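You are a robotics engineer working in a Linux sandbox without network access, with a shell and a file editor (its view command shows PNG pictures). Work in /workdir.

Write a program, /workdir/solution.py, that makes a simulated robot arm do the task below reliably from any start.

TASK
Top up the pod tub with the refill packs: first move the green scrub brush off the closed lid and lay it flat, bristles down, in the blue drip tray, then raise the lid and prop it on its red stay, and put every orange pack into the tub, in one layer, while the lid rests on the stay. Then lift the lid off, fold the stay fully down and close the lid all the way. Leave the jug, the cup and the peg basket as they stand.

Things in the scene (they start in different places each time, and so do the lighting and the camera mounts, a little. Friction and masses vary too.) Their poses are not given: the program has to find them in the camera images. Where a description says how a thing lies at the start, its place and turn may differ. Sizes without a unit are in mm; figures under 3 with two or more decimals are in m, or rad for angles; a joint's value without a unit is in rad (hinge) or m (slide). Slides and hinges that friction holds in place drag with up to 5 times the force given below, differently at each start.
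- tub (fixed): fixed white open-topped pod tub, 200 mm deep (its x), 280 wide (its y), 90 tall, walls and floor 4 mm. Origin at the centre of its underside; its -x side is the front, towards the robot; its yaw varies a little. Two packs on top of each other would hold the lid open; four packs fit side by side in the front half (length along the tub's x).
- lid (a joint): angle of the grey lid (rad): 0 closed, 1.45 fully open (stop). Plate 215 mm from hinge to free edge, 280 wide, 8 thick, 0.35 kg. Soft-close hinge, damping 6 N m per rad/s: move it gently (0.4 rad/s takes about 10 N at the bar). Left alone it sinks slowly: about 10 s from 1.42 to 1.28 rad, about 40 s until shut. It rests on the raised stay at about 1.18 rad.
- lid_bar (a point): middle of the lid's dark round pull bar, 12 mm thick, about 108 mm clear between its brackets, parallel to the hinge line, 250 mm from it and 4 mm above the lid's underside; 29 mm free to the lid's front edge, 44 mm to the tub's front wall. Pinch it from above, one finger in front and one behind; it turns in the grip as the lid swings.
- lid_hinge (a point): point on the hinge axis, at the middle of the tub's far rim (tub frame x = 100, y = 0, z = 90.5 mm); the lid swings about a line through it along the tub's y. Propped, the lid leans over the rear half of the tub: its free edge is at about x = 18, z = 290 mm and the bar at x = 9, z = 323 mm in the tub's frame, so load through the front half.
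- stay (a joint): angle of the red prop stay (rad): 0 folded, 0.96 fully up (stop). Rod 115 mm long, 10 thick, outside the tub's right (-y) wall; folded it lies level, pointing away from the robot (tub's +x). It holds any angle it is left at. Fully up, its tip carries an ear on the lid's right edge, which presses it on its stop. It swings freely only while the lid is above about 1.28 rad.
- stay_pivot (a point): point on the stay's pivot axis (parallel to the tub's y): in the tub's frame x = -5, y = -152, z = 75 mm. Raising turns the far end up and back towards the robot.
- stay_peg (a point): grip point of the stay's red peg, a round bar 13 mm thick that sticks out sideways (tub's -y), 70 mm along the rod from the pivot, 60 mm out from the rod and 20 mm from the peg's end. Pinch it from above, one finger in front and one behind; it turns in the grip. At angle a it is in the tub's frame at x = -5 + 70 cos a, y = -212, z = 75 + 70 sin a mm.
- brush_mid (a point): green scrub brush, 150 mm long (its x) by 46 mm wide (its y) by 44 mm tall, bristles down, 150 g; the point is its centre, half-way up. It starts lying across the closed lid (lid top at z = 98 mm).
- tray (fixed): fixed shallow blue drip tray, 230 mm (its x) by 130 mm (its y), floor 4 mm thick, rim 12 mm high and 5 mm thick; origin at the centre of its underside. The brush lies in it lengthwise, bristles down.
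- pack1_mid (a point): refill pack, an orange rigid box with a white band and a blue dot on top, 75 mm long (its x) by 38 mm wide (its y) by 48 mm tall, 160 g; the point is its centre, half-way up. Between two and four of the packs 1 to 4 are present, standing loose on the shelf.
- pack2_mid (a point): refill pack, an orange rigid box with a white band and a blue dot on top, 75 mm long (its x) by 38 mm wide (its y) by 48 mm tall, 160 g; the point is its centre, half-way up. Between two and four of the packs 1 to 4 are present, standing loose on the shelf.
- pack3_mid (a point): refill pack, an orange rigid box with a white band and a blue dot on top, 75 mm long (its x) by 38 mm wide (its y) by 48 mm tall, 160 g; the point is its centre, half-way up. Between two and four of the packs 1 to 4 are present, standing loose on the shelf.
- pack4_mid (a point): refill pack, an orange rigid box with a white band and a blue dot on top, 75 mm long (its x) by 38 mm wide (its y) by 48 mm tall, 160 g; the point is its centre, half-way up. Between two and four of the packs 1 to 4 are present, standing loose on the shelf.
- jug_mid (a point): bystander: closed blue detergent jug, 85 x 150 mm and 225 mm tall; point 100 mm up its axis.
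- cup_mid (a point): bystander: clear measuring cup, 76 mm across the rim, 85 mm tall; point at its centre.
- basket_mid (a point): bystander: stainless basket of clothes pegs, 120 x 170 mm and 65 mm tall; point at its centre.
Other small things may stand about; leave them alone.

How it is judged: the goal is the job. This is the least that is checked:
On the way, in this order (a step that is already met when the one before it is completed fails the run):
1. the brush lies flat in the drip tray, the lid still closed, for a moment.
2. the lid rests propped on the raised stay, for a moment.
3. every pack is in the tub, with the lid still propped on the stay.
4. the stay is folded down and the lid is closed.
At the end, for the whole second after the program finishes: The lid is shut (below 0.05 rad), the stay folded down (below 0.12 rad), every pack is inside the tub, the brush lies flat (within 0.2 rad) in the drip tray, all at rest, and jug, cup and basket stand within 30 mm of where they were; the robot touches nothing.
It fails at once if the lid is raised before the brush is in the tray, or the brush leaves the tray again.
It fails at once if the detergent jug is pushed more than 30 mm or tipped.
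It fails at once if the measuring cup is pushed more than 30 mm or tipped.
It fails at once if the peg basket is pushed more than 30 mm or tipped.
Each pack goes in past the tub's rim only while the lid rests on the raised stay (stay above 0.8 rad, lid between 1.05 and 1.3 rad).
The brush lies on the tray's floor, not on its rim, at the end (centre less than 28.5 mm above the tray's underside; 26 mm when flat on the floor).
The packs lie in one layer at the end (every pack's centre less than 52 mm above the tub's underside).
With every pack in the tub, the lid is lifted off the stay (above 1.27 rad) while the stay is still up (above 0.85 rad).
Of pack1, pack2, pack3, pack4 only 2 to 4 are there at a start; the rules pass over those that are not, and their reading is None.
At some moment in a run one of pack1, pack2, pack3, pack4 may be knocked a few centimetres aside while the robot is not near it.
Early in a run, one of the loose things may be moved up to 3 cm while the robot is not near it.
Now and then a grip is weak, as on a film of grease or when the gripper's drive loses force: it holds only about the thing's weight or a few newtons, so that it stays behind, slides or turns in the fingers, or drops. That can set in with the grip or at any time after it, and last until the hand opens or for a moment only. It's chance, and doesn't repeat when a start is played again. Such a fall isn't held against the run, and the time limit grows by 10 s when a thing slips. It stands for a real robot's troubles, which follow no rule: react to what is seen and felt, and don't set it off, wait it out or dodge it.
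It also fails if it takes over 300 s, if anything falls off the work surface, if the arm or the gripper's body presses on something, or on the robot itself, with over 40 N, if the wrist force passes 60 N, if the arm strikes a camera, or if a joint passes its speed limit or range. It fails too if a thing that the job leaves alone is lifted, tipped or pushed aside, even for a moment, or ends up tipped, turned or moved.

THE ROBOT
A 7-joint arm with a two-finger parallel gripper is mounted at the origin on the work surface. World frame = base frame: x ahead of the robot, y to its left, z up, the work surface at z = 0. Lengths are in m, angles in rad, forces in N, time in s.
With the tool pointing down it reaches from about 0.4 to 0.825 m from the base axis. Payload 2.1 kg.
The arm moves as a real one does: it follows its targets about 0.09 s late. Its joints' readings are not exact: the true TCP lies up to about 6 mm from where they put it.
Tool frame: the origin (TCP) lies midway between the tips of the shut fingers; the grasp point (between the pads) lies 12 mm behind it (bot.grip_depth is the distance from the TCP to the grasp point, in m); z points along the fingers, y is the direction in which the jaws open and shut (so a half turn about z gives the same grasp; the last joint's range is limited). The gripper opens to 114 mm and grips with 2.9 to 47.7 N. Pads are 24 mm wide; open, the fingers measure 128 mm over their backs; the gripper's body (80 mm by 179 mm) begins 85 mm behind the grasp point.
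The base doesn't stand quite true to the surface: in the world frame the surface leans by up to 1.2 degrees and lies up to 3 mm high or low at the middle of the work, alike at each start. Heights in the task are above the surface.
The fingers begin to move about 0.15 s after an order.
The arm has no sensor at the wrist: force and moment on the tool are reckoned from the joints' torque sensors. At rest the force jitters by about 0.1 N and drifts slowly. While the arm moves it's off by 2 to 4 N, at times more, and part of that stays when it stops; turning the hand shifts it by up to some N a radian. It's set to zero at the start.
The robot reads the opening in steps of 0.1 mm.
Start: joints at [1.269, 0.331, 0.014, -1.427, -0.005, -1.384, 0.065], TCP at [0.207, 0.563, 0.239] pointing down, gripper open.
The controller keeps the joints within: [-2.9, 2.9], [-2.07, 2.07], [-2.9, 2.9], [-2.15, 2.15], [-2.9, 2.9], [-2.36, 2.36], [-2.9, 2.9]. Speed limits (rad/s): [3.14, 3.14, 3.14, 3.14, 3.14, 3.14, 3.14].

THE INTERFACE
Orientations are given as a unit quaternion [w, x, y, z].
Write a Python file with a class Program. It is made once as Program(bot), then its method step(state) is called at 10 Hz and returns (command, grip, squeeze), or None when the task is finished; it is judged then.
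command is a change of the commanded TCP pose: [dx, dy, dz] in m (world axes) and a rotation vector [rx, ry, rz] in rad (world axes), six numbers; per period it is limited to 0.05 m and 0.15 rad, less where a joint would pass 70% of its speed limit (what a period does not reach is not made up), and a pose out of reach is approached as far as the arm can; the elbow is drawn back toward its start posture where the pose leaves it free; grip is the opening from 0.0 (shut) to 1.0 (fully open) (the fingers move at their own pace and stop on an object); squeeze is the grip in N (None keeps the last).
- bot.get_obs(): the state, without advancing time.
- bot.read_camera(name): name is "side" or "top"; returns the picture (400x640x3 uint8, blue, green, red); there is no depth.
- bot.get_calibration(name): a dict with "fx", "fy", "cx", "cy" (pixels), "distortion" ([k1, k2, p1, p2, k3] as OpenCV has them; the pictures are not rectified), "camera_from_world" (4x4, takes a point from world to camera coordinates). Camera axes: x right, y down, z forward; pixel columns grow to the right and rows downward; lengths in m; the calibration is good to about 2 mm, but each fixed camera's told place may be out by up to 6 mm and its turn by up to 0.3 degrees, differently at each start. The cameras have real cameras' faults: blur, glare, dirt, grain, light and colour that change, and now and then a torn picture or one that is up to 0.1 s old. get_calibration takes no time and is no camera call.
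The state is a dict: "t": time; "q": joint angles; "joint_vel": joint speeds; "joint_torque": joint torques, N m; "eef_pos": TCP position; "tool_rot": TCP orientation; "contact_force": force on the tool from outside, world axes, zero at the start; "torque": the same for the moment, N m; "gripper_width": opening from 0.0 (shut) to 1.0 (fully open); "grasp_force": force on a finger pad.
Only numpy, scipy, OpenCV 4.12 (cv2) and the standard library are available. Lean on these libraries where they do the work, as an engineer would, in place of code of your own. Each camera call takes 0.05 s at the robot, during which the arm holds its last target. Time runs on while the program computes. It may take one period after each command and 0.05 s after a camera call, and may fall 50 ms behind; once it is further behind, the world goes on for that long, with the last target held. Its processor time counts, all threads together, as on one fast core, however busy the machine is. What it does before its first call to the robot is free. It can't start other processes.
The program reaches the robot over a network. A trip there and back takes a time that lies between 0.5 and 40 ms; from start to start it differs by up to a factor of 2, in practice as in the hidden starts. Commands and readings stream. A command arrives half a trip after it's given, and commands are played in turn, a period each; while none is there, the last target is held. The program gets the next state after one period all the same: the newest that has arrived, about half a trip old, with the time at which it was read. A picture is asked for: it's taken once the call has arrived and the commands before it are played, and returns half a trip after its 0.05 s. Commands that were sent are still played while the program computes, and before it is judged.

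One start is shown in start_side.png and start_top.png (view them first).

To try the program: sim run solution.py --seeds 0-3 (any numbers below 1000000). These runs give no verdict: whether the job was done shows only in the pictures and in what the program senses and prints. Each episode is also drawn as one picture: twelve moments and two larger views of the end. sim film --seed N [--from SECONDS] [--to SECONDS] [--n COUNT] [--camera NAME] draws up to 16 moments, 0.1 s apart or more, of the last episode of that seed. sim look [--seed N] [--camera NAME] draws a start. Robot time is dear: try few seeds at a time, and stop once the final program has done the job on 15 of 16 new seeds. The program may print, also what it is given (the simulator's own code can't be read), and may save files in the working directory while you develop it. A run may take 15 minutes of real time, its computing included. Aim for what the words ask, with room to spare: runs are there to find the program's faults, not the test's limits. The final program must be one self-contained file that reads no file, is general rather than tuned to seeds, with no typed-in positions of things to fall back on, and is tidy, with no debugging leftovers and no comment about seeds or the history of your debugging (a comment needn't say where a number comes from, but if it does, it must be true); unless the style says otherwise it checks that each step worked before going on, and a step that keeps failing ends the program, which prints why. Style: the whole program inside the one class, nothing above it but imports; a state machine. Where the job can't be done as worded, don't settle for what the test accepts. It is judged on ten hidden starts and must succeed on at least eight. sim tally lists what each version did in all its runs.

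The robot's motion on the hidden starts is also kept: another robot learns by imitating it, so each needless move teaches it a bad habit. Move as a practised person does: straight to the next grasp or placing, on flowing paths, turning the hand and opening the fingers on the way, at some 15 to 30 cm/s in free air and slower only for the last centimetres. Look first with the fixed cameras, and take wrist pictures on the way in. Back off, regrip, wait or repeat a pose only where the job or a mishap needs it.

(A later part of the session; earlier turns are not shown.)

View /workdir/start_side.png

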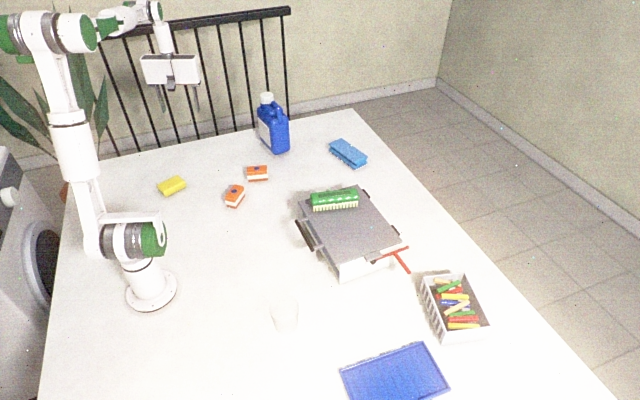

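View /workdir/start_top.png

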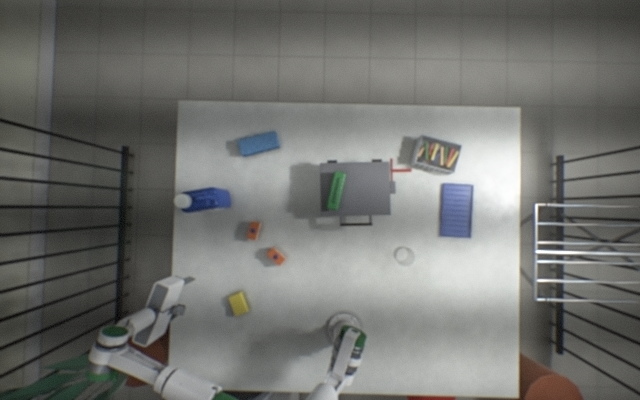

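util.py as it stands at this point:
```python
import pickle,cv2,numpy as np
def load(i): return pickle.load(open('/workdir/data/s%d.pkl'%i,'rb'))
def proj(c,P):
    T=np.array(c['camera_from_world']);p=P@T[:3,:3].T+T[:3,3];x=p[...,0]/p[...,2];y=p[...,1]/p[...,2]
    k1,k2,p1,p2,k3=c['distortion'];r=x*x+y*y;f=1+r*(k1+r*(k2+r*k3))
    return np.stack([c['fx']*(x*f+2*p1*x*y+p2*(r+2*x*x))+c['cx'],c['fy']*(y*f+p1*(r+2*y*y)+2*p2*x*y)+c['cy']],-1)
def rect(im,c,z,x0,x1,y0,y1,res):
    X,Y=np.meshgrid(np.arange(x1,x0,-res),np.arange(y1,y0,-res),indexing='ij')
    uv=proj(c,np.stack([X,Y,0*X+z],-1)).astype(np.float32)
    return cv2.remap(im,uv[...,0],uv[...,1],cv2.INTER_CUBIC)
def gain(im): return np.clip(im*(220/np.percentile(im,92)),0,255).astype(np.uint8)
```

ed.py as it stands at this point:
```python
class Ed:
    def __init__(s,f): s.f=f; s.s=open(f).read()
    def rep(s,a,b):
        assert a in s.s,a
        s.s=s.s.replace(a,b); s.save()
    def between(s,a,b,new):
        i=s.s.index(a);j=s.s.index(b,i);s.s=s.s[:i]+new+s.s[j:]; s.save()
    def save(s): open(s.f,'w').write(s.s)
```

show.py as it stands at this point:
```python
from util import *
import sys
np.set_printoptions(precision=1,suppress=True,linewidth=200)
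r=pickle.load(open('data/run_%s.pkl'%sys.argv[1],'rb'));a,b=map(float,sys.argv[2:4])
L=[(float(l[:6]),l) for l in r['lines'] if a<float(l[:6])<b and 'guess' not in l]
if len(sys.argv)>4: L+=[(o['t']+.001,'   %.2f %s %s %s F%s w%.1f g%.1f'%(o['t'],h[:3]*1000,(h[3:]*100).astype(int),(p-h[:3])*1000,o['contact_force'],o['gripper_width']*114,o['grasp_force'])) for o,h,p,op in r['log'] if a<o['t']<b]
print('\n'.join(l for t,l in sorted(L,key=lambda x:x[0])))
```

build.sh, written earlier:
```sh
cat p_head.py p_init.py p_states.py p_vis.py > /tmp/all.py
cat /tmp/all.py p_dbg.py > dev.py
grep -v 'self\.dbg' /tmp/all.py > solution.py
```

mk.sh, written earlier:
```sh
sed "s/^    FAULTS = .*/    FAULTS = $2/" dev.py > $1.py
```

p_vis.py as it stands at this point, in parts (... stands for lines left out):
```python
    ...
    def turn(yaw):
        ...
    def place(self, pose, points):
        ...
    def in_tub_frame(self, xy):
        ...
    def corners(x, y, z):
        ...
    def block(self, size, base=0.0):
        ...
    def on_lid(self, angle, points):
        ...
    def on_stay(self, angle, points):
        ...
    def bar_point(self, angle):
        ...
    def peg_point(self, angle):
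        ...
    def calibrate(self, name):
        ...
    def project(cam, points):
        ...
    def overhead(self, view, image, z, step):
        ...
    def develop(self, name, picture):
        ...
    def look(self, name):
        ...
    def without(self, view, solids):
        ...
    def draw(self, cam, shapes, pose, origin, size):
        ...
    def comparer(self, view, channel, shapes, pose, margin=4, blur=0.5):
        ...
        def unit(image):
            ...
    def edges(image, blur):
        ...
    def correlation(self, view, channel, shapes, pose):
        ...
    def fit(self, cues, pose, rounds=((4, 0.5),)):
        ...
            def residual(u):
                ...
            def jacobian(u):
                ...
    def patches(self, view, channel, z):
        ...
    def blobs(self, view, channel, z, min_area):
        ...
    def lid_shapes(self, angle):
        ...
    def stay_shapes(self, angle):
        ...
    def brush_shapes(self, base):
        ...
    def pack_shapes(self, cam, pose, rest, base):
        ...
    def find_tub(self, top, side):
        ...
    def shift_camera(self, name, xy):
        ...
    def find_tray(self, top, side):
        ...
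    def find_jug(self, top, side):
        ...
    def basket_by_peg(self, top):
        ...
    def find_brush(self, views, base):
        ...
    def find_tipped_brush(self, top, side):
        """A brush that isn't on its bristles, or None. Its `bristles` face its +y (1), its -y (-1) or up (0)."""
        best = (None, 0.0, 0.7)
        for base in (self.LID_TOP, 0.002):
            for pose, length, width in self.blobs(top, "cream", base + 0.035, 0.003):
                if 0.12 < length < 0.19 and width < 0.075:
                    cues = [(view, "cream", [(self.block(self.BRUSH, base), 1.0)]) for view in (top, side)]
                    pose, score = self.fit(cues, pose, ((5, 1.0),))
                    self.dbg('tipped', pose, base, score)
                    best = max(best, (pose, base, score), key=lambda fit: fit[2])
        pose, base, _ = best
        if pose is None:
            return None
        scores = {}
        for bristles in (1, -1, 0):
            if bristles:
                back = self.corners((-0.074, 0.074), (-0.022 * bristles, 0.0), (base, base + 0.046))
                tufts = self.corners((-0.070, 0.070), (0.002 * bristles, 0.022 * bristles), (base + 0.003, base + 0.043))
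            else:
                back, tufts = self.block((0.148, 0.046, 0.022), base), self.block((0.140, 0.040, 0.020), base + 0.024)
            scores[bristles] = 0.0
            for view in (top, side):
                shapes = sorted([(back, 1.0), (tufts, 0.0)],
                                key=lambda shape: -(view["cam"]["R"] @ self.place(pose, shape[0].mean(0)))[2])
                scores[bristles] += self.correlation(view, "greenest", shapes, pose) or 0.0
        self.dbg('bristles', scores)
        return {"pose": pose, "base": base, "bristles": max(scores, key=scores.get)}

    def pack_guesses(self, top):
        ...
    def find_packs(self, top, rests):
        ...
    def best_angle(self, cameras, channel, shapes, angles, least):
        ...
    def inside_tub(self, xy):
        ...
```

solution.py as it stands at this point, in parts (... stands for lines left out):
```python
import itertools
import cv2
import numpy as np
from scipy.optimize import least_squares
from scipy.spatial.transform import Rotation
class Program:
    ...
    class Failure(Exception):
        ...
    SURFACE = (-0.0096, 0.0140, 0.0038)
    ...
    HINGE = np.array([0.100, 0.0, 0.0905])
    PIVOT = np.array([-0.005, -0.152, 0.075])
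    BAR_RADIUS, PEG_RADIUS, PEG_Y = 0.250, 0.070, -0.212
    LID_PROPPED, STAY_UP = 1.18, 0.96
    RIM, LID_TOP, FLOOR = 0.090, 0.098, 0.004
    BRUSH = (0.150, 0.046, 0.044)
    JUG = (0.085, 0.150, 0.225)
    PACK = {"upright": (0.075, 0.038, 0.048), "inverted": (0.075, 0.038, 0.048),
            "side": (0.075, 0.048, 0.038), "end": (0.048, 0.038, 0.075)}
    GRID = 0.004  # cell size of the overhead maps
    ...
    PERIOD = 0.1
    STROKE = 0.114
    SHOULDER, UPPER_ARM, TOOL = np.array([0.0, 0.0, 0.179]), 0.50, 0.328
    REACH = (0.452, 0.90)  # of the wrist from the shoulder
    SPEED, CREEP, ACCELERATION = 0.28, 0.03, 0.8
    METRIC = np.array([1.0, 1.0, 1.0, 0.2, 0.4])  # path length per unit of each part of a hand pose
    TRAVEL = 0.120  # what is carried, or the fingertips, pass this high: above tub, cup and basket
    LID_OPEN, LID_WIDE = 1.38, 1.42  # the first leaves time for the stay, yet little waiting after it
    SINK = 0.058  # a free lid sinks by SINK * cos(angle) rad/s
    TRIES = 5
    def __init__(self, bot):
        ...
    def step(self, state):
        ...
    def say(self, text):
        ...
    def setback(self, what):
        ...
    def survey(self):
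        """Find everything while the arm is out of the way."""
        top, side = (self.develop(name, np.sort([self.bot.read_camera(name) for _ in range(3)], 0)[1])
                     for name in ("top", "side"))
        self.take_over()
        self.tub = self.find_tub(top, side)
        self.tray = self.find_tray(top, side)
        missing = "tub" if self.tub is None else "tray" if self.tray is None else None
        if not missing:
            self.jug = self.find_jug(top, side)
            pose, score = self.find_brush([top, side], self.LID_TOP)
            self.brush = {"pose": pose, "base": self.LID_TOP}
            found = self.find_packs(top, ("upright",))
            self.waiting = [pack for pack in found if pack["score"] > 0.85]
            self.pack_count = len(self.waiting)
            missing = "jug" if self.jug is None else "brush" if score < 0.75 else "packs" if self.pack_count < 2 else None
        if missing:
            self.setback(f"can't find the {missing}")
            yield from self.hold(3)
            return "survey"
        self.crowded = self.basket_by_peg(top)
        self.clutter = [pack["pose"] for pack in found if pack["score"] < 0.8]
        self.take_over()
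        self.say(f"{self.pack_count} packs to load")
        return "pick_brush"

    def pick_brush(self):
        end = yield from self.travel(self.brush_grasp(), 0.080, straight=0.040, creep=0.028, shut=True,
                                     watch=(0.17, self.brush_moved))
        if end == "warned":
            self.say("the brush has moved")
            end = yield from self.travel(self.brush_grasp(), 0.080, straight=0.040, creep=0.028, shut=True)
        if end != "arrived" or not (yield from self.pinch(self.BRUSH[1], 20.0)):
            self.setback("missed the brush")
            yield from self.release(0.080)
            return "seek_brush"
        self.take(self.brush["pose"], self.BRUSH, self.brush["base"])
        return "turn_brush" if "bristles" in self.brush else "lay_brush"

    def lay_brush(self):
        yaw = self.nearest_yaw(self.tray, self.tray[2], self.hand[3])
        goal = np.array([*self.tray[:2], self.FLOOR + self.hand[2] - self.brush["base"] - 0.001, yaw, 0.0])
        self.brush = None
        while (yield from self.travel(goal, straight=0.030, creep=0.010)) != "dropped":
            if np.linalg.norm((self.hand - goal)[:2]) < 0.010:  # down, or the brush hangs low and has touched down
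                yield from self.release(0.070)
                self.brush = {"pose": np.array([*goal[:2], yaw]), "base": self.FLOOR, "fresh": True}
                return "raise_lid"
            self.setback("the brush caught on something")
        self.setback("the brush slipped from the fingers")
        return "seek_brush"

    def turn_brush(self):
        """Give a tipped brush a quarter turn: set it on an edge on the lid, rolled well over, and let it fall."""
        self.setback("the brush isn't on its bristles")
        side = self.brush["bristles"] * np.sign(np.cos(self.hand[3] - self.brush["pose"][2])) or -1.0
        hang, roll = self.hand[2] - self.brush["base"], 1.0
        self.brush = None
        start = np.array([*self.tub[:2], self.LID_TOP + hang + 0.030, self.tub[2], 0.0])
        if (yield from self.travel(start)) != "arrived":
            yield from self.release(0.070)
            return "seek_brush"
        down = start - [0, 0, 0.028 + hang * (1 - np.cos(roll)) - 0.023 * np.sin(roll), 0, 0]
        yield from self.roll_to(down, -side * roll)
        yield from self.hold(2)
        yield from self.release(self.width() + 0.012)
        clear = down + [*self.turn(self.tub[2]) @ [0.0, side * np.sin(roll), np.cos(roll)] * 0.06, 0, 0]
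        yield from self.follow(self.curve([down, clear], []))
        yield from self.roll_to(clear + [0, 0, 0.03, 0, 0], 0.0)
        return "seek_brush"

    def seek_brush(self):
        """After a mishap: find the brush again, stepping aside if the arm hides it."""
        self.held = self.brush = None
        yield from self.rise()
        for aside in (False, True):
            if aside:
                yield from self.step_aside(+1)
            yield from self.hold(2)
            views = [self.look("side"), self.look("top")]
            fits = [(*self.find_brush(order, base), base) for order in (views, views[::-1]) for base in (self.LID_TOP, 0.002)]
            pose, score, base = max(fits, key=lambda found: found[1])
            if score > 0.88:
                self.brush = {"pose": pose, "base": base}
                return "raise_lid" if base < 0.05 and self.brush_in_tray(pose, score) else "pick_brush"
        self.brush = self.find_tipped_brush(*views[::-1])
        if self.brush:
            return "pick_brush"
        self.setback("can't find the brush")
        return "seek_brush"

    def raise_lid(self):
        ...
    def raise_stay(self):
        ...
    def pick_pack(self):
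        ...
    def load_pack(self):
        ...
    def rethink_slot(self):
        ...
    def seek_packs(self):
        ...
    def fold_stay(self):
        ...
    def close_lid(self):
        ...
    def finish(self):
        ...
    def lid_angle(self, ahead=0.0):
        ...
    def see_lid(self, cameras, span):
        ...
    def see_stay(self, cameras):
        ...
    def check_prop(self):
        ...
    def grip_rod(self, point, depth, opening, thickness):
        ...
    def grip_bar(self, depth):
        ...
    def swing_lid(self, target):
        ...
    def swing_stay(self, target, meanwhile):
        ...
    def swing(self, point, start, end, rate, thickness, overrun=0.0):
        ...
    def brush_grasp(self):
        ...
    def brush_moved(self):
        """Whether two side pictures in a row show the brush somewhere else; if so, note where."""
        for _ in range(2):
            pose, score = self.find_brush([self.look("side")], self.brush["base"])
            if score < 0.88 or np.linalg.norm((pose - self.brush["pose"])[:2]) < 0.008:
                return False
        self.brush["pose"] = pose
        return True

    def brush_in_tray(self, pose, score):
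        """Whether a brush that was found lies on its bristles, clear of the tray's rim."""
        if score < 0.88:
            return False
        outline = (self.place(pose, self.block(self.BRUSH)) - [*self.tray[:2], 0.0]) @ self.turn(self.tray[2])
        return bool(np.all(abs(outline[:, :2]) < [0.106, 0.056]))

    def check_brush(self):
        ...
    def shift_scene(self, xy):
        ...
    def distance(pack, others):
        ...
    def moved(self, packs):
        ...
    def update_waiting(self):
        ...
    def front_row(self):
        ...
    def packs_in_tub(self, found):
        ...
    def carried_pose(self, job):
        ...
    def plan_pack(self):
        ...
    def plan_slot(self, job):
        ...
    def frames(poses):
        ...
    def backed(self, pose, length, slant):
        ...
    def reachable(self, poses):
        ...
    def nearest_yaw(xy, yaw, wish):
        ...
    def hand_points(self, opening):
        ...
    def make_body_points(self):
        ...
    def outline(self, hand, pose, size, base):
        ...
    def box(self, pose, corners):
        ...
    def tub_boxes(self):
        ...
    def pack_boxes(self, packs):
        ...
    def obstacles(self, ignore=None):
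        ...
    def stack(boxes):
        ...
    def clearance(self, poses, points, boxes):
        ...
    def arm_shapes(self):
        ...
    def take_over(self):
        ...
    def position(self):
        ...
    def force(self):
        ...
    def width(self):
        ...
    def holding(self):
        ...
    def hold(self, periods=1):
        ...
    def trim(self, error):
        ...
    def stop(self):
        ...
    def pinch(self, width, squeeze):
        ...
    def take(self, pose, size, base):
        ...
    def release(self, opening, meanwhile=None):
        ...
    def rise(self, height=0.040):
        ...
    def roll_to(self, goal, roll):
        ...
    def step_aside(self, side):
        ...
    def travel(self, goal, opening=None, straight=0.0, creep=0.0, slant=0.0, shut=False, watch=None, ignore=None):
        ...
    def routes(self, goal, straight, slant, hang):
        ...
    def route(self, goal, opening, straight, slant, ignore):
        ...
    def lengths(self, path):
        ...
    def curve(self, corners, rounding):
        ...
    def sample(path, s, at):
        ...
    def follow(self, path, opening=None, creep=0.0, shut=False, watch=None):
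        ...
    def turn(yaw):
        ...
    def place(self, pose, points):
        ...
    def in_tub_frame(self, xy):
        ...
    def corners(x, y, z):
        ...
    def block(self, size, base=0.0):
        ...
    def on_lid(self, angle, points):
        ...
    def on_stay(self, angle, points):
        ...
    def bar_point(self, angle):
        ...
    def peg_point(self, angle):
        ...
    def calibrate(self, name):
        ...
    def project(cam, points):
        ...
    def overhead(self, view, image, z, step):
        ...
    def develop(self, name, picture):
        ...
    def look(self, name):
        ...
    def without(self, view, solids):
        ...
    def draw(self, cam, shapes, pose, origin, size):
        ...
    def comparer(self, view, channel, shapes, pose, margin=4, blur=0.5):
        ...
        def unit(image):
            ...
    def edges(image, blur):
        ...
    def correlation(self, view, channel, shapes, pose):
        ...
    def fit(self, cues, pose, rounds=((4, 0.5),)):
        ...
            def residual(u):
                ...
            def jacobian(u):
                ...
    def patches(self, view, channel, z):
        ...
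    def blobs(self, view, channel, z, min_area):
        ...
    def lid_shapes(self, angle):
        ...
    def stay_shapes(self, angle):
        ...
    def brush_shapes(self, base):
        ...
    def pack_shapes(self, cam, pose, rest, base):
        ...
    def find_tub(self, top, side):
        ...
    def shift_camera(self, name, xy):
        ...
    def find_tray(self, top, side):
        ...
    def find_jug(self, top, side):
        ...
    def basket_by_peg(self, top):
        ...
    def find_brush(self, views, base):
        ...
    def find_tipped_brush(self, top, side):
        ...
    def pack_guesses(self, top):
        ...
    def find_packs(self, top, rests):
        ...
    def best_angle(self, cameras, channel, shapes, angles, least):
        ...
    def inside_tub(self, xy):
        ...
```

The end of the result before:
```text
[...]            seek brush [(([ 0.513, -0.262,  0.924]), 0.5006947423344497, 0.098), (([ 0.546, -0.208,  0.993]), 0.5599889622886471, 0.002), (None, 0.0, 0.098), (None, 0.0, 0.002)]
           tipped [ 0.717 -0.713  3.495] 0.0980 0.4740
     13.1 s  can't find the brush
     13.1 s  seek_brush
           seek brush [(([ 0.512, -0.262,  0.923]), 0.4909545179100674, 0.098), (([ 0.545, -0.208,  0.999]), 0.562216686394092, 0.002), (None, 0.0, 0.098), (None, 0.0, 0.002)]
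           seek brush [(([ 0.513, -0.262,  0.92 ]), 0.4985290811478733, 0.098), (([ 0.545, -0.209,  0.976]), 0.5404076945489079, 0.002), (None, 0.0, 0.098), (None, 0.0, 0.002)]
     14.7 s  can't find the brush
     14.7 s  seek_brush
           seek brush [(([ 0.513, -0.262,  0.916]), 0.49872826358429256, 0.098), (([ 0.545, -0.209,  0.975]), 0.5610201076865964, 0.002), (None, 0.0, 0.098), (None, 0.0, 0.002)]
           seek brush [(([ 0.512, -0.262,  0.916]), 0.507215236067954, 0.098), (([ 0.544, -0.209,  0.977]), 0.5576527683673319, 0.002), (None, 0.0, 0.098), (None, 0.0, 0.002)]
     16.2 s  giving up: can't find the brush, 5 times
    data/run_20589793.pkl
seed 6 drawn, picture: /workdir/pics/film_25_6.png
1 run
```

```bash
cd /workdir; python3 -c "
from util import *
import dev
p=dev.Program.__new__(dev.Program);rows=[]
for f in (20471370,20589793):
  r=pickle.load(open('data/run_%d.pkl'%f,'rb'));p.cams=r['pics'][-1][3];a=[]
  for x,s in ((r['pics'][-2],np.s_[200:360,300:500]),(r['pics'][-1],np.s_[130:250,350:500])):
    v=p.develop(x[0],x[2]);a+=[cv2.resize(i[s],(450,360),interpolation=cv2.INTER_CUBIC) for i in (gain(x[2]),cv2.cvtColor(np.clip(v['cream']*500+60,0,255).astype(np.uint8),cv2.COLOR_GRAY2BGR))]
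  rows.append(np.hstack(a))
cv2.imwrite('/tmp/a.png',np.vstack(rows))"
```

View /tmp/a.png

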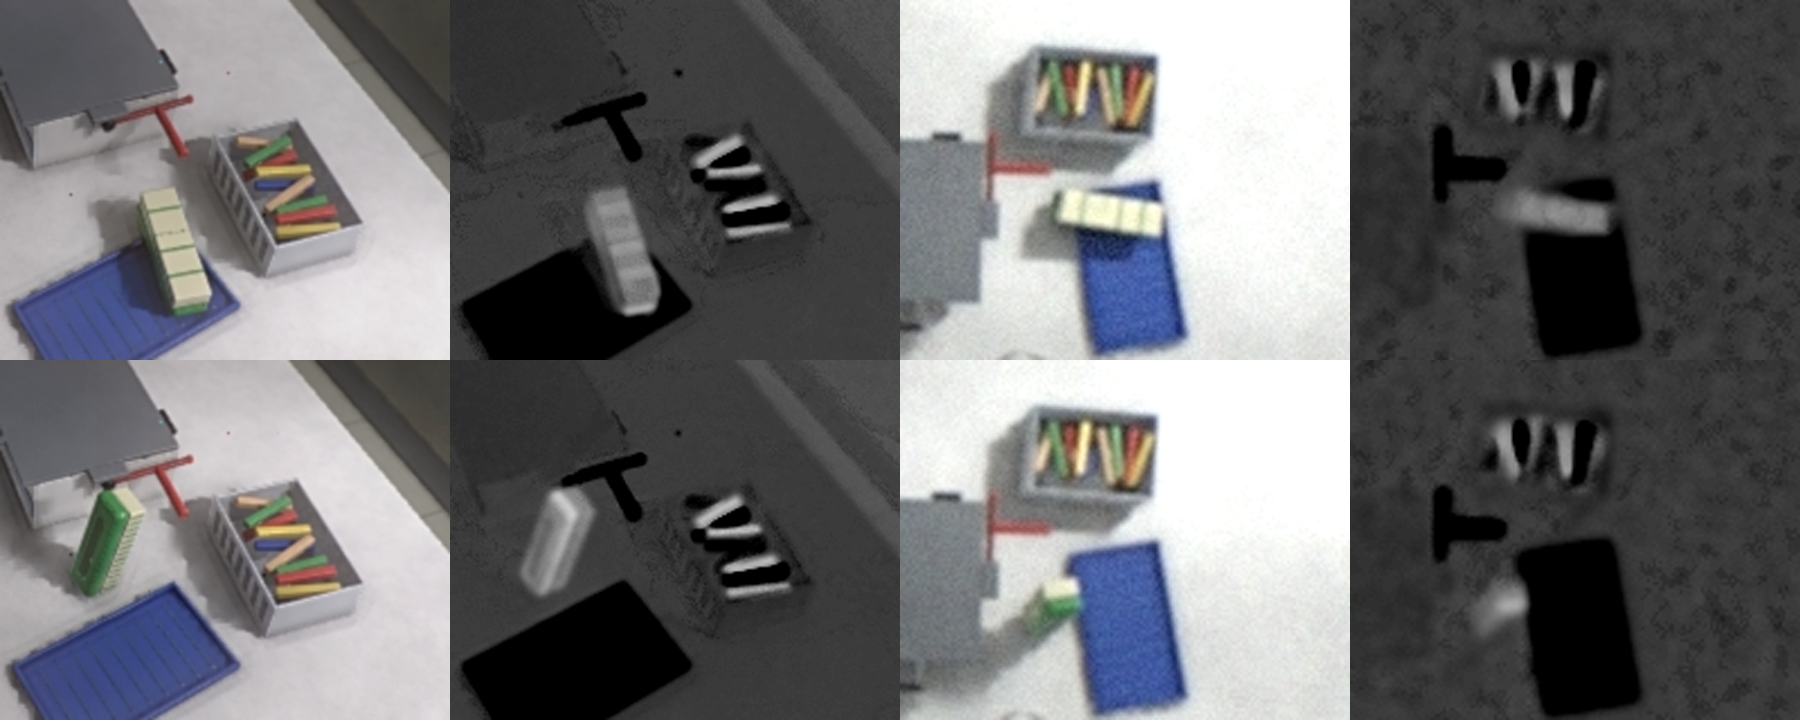

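```bash
cd /workdir; python3 - <<'E'
from ed import Ed
e=Ed('p_vis.py')
e.rep("Its `bristles` face its +y (1), its -y (-1) or up (0).\"\"\"","Its `bristles` face its +y (1) or its -y (-1).\n\n        For one on its back either will do, as it takes a quarter turn either way.\n        \"\"\"")
e.between("        for bristles in (1, -1, 0):","            scores[bristles] = 0.0",'''        for bristles in (1, -1):
            back = self.corners((-0.074, 0.074), (-0.022 * bristles, 0.0), (base, base + 0.046))
            tufts = self.corners((-0.070, 0.070), (0.002 * bristles, 0.022 * bristles), (base + 0.003, base + 0.043))
''')
e.rep("best = (None, 0.0, 0.7)","best = (None, 0.0, 0.73)")
e=Ed('p_states.py');e.rep('self.brush["pose"][2])) or -1.0','self.brush["pose"][2]))')
E
sh build.sh
sh mk.sh fa "[('raise_lid','g>30',5),('raise_lid','g>30 and p[2]>.2',5,.3),('raise_stay','g>10',5),('load_pack','len(s.loaded)>0 and r[1]<.10 and p[2]>.1',4,.15),('fold_stay','g>10',7),('close_lid','g>30 and p[2]<.25',6,.3)]"
sed -i 's/self.brush = {"pose": pose, "base": self.LID_TOP}/self.brush = {"pose": pose, "base": self.LID_TOP, "bristles": 1}/' fa.py
sim run fa.py --seeds 6 | sed 's/np.float64//g;s/array//g' | grep -v -e 'see lid .*side.\] 1.2'
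```

```text
seed 6: ran (52.23 s, 0.71 s of it while the program computed)
  peaks (forces smoothed over 0.04 s; joint_speed as a share of its limit): {'wrist_N': 3.97, 'joint_speed': 0.45}
  printed:
           tub [ 0.573 -0.003 -0.011] 0.6992 [ 5.488  8.818 -1.35 ] 0.7741 0.4925
           by peg 0.0315
      0.6 s  2 packs to load
      0.6 s  pick_brush
      4.9 s  turn_brush
      4.9 s  the brush isn't on its bristles
     11.2 s  seek_brush
           seek brush [(([0.575, 0.034, 3.135]), 0.8268786755035211, 0.098), (([ 0.618,  0.135, -0.017]), 0.8040801616237182, 0.002), (([0.584, 0.193, 0.066]), 0.09395087630546228, 0.098), (([0.586, 0.19 , 0.302]), 0.42248897053763634, 0.002)]
           seek brush [(([0.575, 0.036, 3.137]), 0.8639456247137147, 0.098), (([0.624, 0.147, 0.068]), 0.38935292034730784, 0.002), (([0.575, 0.035, 3.129]), 0.8482689990406551, 0.098), (([0.58 , 0.041, 3.161]), 0.27732369246638555, 0.002)]
           tipped [0.574 0.032 3.14 ] 0.0980 0.9373
           tipped [ 0.388 -0.694  0.1  ] 0.0980 0.4180
           tipped [0.581 0.036 3.157] 0.0020 0.3468
           bristles {1: 1.7443134, -1: -0.10957956}
     13.7 s  pick_brush
     17.0 s  turn_brush
     17.0 s  the brush isn't on its bristles
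     22.3 s  seek_brush
           seek brush [(None, 0.0, 0.098), (([0.61 , 0.154, 0.003]), 0.3462540720231184, 0.002), (([0.579, 0.041, 3.087]), 0.8780108743153299, 0.098), (([0.592, 0.051, 2.901]), 0.27370754579104584, 0.002)]
           seek brush [(([0.576, 0.045, 3.136]), 0.8706908071739982, 0.098), (([0.623, 0.161, 3.089]), 0.43479202215162527, 0.002), (([0.577, 0.044, 3.138]), 0.8493132734669452, 0.098), (([0.583, 0.049, 3.144]), 0.28766170127661383, 0.002)]
           tipped [0.736 0.713 3.198] 0.0980 0.5898
           tipped [0.577 0.042 0.003] 0.0980 0.9422
           tipped [ 0.382 -0.69   3.141] 0.0980 0.6241
           tipped [0.584 0.047 3.165] 0.0020 0.3677
           bristles {1: -0.04279542, -1: 1.7635276}
     25.0 s  pick_brush
     28.4 s  turn_brush
     28.4 s  the brush isn't on its bristles
     33.6 s  seek_brush
           seek brush [(None, 0.0, 0.098), (([ 0.596,  0.159, -0.235]), 0.2970910659006144, 0.002), (([0.579, 0.041, 3.087]), 0.8706782485793434, 0.098), (([0.593, 0.052, 2.898]), 0.28491330208070187, 0.002)]
           seek brush [(([0.576, 0.045, 3.152]), 0.8778396083242779, 0.098), (([0.629, 0.162, 2.93 ]), 0.3546369360973084, 0.002), (([0.576, 0.045, 3.147]), 0.8501394043012445, 0.098), (([0.583, 0.05 , 3.175]), 0.29833548947238187, 0.002)]
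           tipped [0.825 0.715 3.106] 0.0980 0.5392
           tipped [0.653 0.72  3.103] 0.0980 0.5000
           tipped [0.576 0.042 3.141] 0.0980 0.9405
           tipped [0.584 0.046 3.175] 0.0020 0.3626
           bristles {1: 1.7625526, -1: -0.03953588}
     36.3 s  pick_brush
     39.6 s  turn_brush
     39.6 s  the brush isn't on its bristles
     44.9 s  seek_brush
           seek brush [(None, 0.0, 0.098), (([0.592, 0.159, 3.216]), 0.42906849720688456, 0.002), (([0.578, 0.041, 3.13 ]), 0.7644417371510318, 0.098), (([0.593, 0.051, 2.898]), 0.2837139563349226, 0.002)]
           seek brush [(([0.576, 0.045, 3.144]), 0.8685011463288979, 0.098), (([0.62 , 0.16 , 0.137]), 0.3614619095090247, 0.002), (([0.576, 0.044, 3.148]), 0.844993870957977, 0.098), (([0.582, 0.051, 3.201]), 0.30898547286042444, 0.002)]
           tipped [0.578 0.042 3.149] 0.0980 0.9401
           tipped [0.584 0.047 3.207] 0.0020 0.3773
           bristles {1: 1.7369657, -1: -0.017519355}
     47.6 s  pick_brush
     50.9 s  turn_brush
     50.9 s  giving up: the brush isn't on its bristles, 5 times
    data/run_20736436.pkl
seed 6 drawn, picture: /workdir/pics/film_26_6.png
1 run
```

```bash
cd /workdir; sim film --seed 6 --from 19.4 --to 21.6 --n 12;  python3 -c "
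import cv2,glob,os,numpy as np
n=sorted(glob.glob('pics/part*'),key=os.path.getmtime)[-1]
im=cv2.imread(n);H,W=im.shape[:2];h,w=H//3,W//4
t=[cv2.resize(im[i*h:(i+1)*h,j*w:(j+1)*w][int(.3*h):int(.75*h),int(.38*w):int(.72*w)],(450,420),interpolation=cv2.INTER_CUBIC) for i in range(3) for j in range(4)]
cv2.imwrite('/tmp/a.png',np.vstack([np.hstack(t[k:k+4]) for k in(0,4,8)]))"; python3 show.py 20736436 19.2 21.2 1
```

View /tmp/a.png

```text
picture: /workdir/pics/part_4_6.png
   19.24 [575.2  -0.3 134.9] [-1  0] [-2.2 -5.  -0.9] F[ 1.9 -2.1 -1. ] w44.1 g20.0
   19.34 [575.2  -0.3 134.1] [-1  0] [-2.8 -7.8 -2.4] F[ 0.3 -1.9 -0.2] w44.1 g20.0
   19.44 [575.2  -0.3 133.6] [-1  0] [-2.9 -8.  -3.3] F[ 1.6 -2.9 -0.1] w44.1 g20.0
   19.54 [575.2  -0.3 133.4] [-1  0] [-2.1 -5.6 -2.3] F[ 1.7 -2.4 -1.4] w44.1 g20.0
   19.64 [575.2  -0.3 133.4] [-1  0] [-1.2 -3.4 -1.4] F[ 1.6 -2.9 -2.1] w44.1 g20.0
   19.74 [575.2  -0.3 133.4] [-1  0] [-0.7 -1.9 -0.4] F[ 1.1 -2.9  0.2] w44.1 g20.0
   19.84 [575.2  -0.3 133.4] [-1  0] [-0.1 -0.7  0.6] F[ 0.9 -2.3  0.1] w44.1 g20.0
   19.94 [575.2  -0.3 133.4] [-1  0] [0.1 0.8 1.2] F[ 0.9 -2.1 -1.1] w44.1 g20.0
   20.04 [575.2  -0.3 133.4] [-1  0] [0.7 1.9 1.6] F[ 1.1 -0.8  0.4] w45.1 g0.7
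   20.14 [575.1  -6.  137.1] [-1  0] [ 1.2  7.2 -1.8] F[ 1.3 -0.8  1.2] w53.8 g0.0
   20.24 [574.9 -18.1 144.8] [-1  0] [ 1.4 18.1 -9.7] F[ 1.2 -0.9  1.8] w55.8 g0.0
   20.34 [574.7 -34.6 155.4] [-1  0] [ -0.9  30.3 -18.4] F[ 0.5 -1.1 -1.9] w56.0 g0.0
   20.44 [574.6 -45.8 162.6] [-1  0] [ -0.5  30.4 -17.6] F[ 1.2 -1.1 -0.6] w56.1 g0.0
   20.54 [574.6 -50.8 165.8] [-1  0] [  0.1  18.5 -10.6] F[ 2.4 -2.4  1.5] w56.1 g0.0
   20.64 [574.6 -50.8 166.1] [-1  0] [-0.6  1.8 -3.9] F[ 0.6 -3.1  0.4] w56.1 g0.0
   20.74 [574.6 -50.8 166.8] [-1  0] [-0.4 -2.6 -0.8] F[ 1.2 -2.1  0.4] w56.1 g0.0
   20.84 [574.6 -50.8 168.1] [-1  0] [-0.5 -2.1 -0.9] F[ 0.9 -1.5 -0.1] w56.1 g0.0
   20.94 [574.6 -50.8 169.7] [-1  0] [ 0.7 -2.8 -1.2] F[ 1.4 -2.  -1.5] w56.1 g0.0
   21.04 [574.6 -50.8 171.8] [-1  0] [ 1.1 -1.  -1.5] F[ 1.2 -4.1 -0.7] w56.1 g0.0
   21.14 [574.6 -50.8 174.1] [-1  0] [ 0.8 -0.1 -2.3] F[ 1.5 -2.7  0.1] w56.1 g0.0
```

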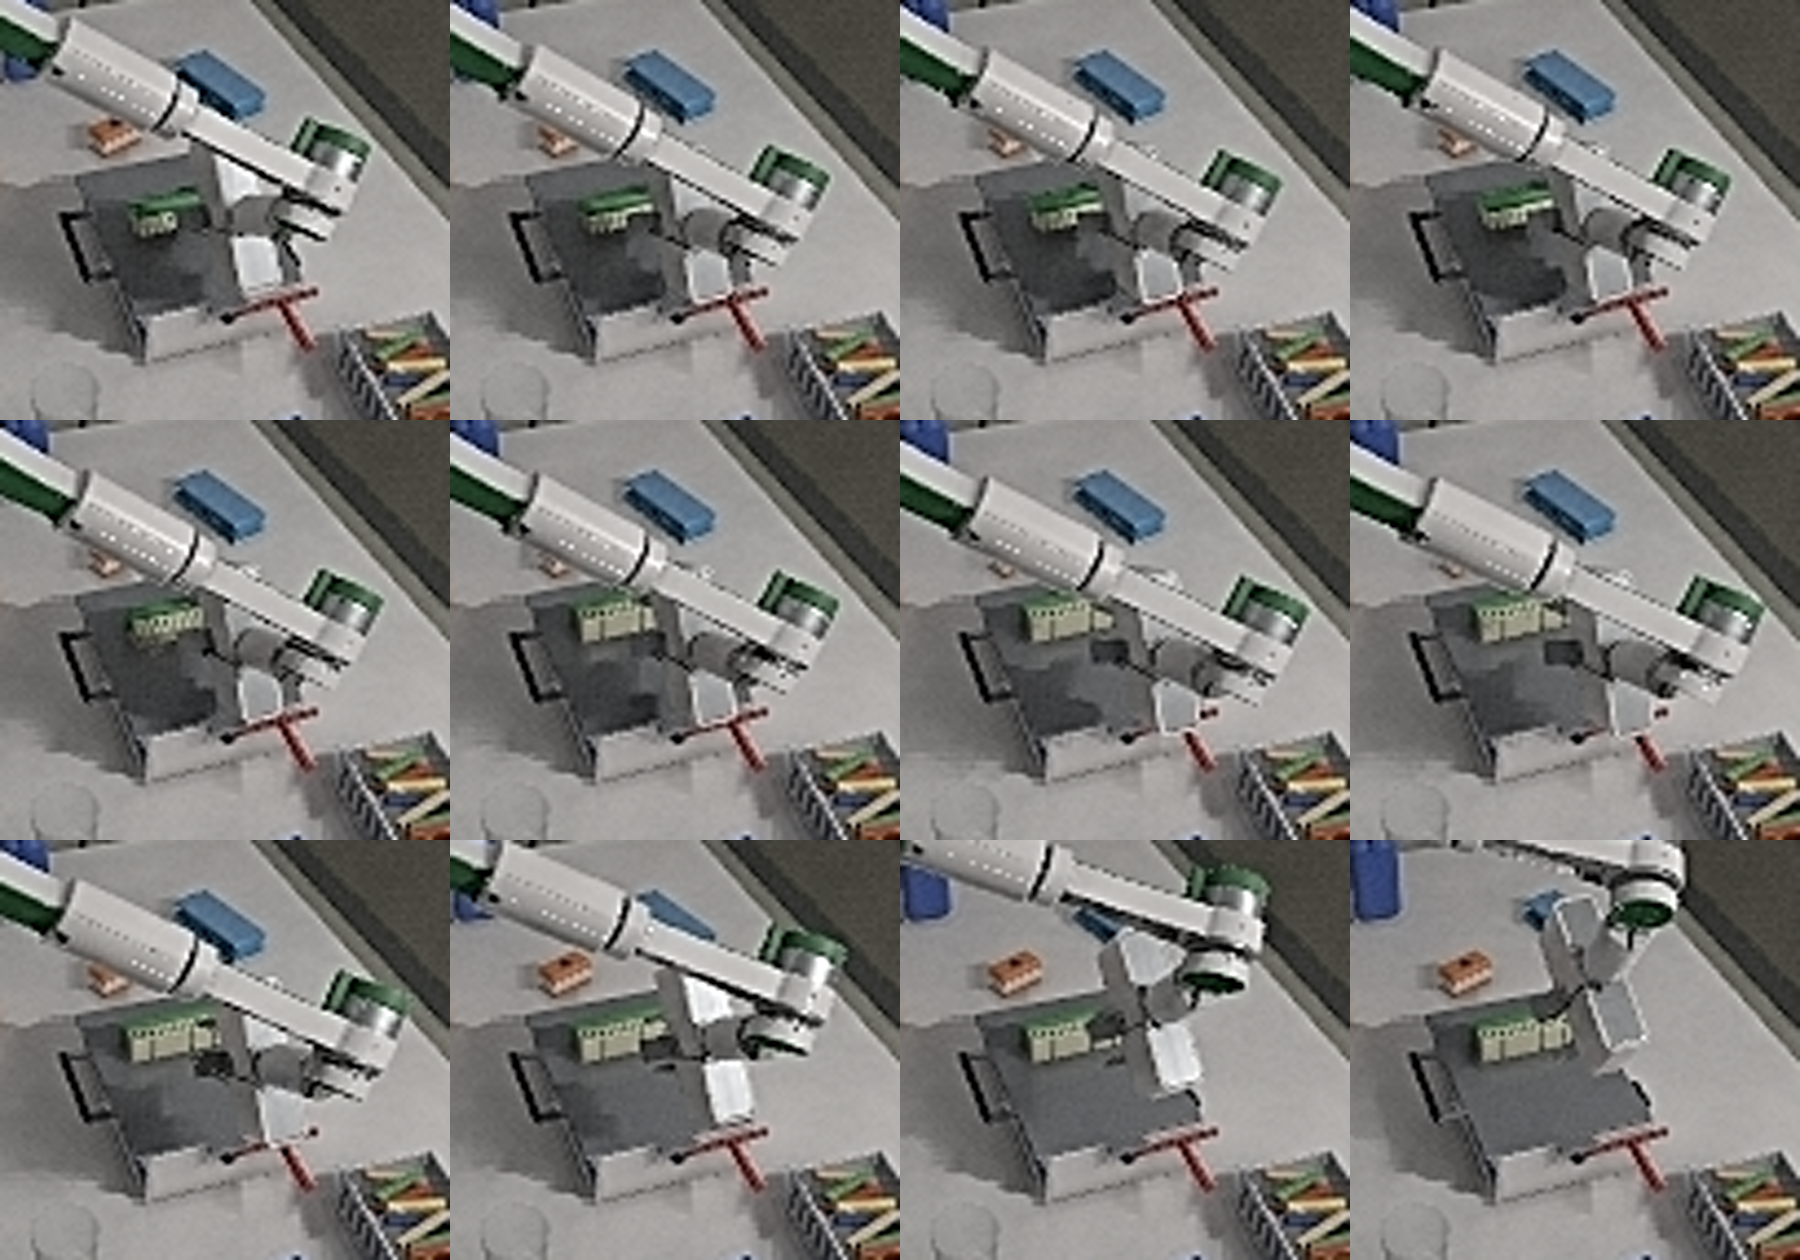

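```bash
cd /workdir; python3 - <<'E'
from ed import Ed
e=Ed('p_states.py')
e.between("        yield from self.release(self.width() + 0.012)","        return \"seek_brush\"",'''        yield from self.release(self.width() + 0.006)
        # Drawn away level, the upper finger pushes the brush on over its edge.
        clear = down + [*self.turn(self.tub[2]) @ [0.0, side * 0.05, 0.0], 0, 0]
        yield from self.follow(self.curve([down, clear], []), creep=0.05)
        yield from self.roll_to(clear + [0, 0, 0.06, 0, 0], 0.0)
''')
e.rep("            if score > 0.88:\n","            if score > 0.915:\n");e.rep("score < 0.88 or","score < 0.9 or");e.rep("        if score < 0.88:\n","        if score < 0.91:\n")
E
sh build.sh
sh mk.sh fa "[('raise_lid','g>30',5),('raise_lid','g>30 and p[2]>.2',5,.3),('raise_stay','g>10',5),('load_pack','len(s.loaded)>0 and r[1]<.10 and p[2]>.1',4,.15),('fold_stay','g>10',7),('close_lid','g>30 and p[2]<.25',6,.3)]"
sed -i 's/self.brush = {"pose": pose, "base": self.LID_TOP}/self.brush = {"pose": pose, "base": self.LID_TOP, "bristles": 1}/;s/TRIES = 5/TRIES = 3/' fa.py
sim run fa.py --seeds 6 | sed 's/np.float64//g;s/array//g' | grep -v -e 'see lid .*side.\] 1.2' -e tipped
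```

```text
seed 6: ran (57.38 s, 0.39 s of it while the program computed)
  peaks (forces smoothed over 0.04 s; joint_speed as a share of its limit): {'wrist_N': 41.91, 'joint_speed': 0.45}
  printed:
           tub [ 0.573 -0.003 -0.011] 0.6992 [ 5.488  8.818 -1.35 ] 0.7741 0.4925
           by peg 0.0315
      0.6 s  2 packs to load
      0.6 s  pick_brush
      4.9 s  turn_brush
      4.9 s  the brush isn't on its bristles
     12.4 s  seek_brush
           seek brush [(([0.575, 0.019, 3.143]), 0.8298426215847826, 0.098), (([0.619, 0.118, 3.128]), 0.811034524714893, 0.002), (([0.584, 0.191, 0.099]), 0.09852506166658626, 0.098), (([0.587, 0.196, 3.316]), 0.3732910699991353, 0.002)]
           seek brush [(([0.574, 0.021, 3.135]), 0.8660719308835902, 0.098), (([0.621, 0.131, 3.157]), 0.33082599987952, 0.002), (([0.574, 0.021, 3.132]), 0.8448211813350164, 0.098), (([0.578, 0.025, 3.154]), 0.26957015097440185, 0.002)]
           bristles {1: 1.7540232, -1: -0.07742417}
     14.8 s  pick_brush
     18.1 s  turn_brush
     18.1 s  the brush isn't on its bristles
     24.6 s  seek_brush
           seek brush [(([ 0.579, -0.014,  3.167]), 0.9299167373487843, 0.098), (([0.615, 0.074, 3.037]), 0.36494925114634547, 0.002), (None, 0.0, 0.098), (None, 0.0, 0.002)]
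     25.1 s  pick_brush
     27.5 s  lay_brush
     30.5 s  raise_lid
           bar felt 0.0000 -0.0019
           brush check [ 0.508 -0.36   0.173] 0.9796 {'pose': ([ 0.507, -0.362,  0.174]), 'base': 0.004, 'fresh': True}
           sideways -0.0016
    INJECT 33.85 ('raise_lid', 'g>30', 5)
     35.0 s  the lid's bar slipped
           see lid ['side', 'top'] -0.0037 expected 0.1375
     35.4 s  raise_lid
           bar felt 0.0000 -0.0003
    INJECT 38.9 ('raise_lid', 'g>30 and p[2]>.2', 5, 0.3)
     39.3 s  the lid's bar slipped
           see lid ['side', 'top'] 0.6381 expected 0.5302
     39.7 s  raise_lid
           bar felt 0.5696 -0.0028
     44.1 s  raise_stay
           peg felt [-0.005  0.   ] lid 1.3320
    INJECT 47.75 ('raise_stay', 'g>10', 5)
           stay slipped 0.3810
     48.6 s  a pack has moved
     49.0 s  the stay didn't reach its stop
           see stay ['side', 'top'] 0.2704 expected 0.3810
           see lid ['side', 'top'] 1.4163 expected 1.3065
     49.5 s  raise_stay
           peg felt [-0.002  0.   ] lid 1.3975
           stay slipped 0.2952
     52.5 s  the stay didn't reach its stop
           see stay ['side', 'top'] None expected 0.2952
           see lid ['side', 'top'] 1.4110 expected 1.3821
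     53.0 s  raise_stay
           peg felt [-0.009  0.   ] lid 1.3905
           stay stopped 0.8740
     56.0 s  giving up: the stay didn't reach its stop, 3 times
    data/run_20913552.pkl
seed 6 drawn, picture: /workdir/pics/film_27_6.png
1 run
```

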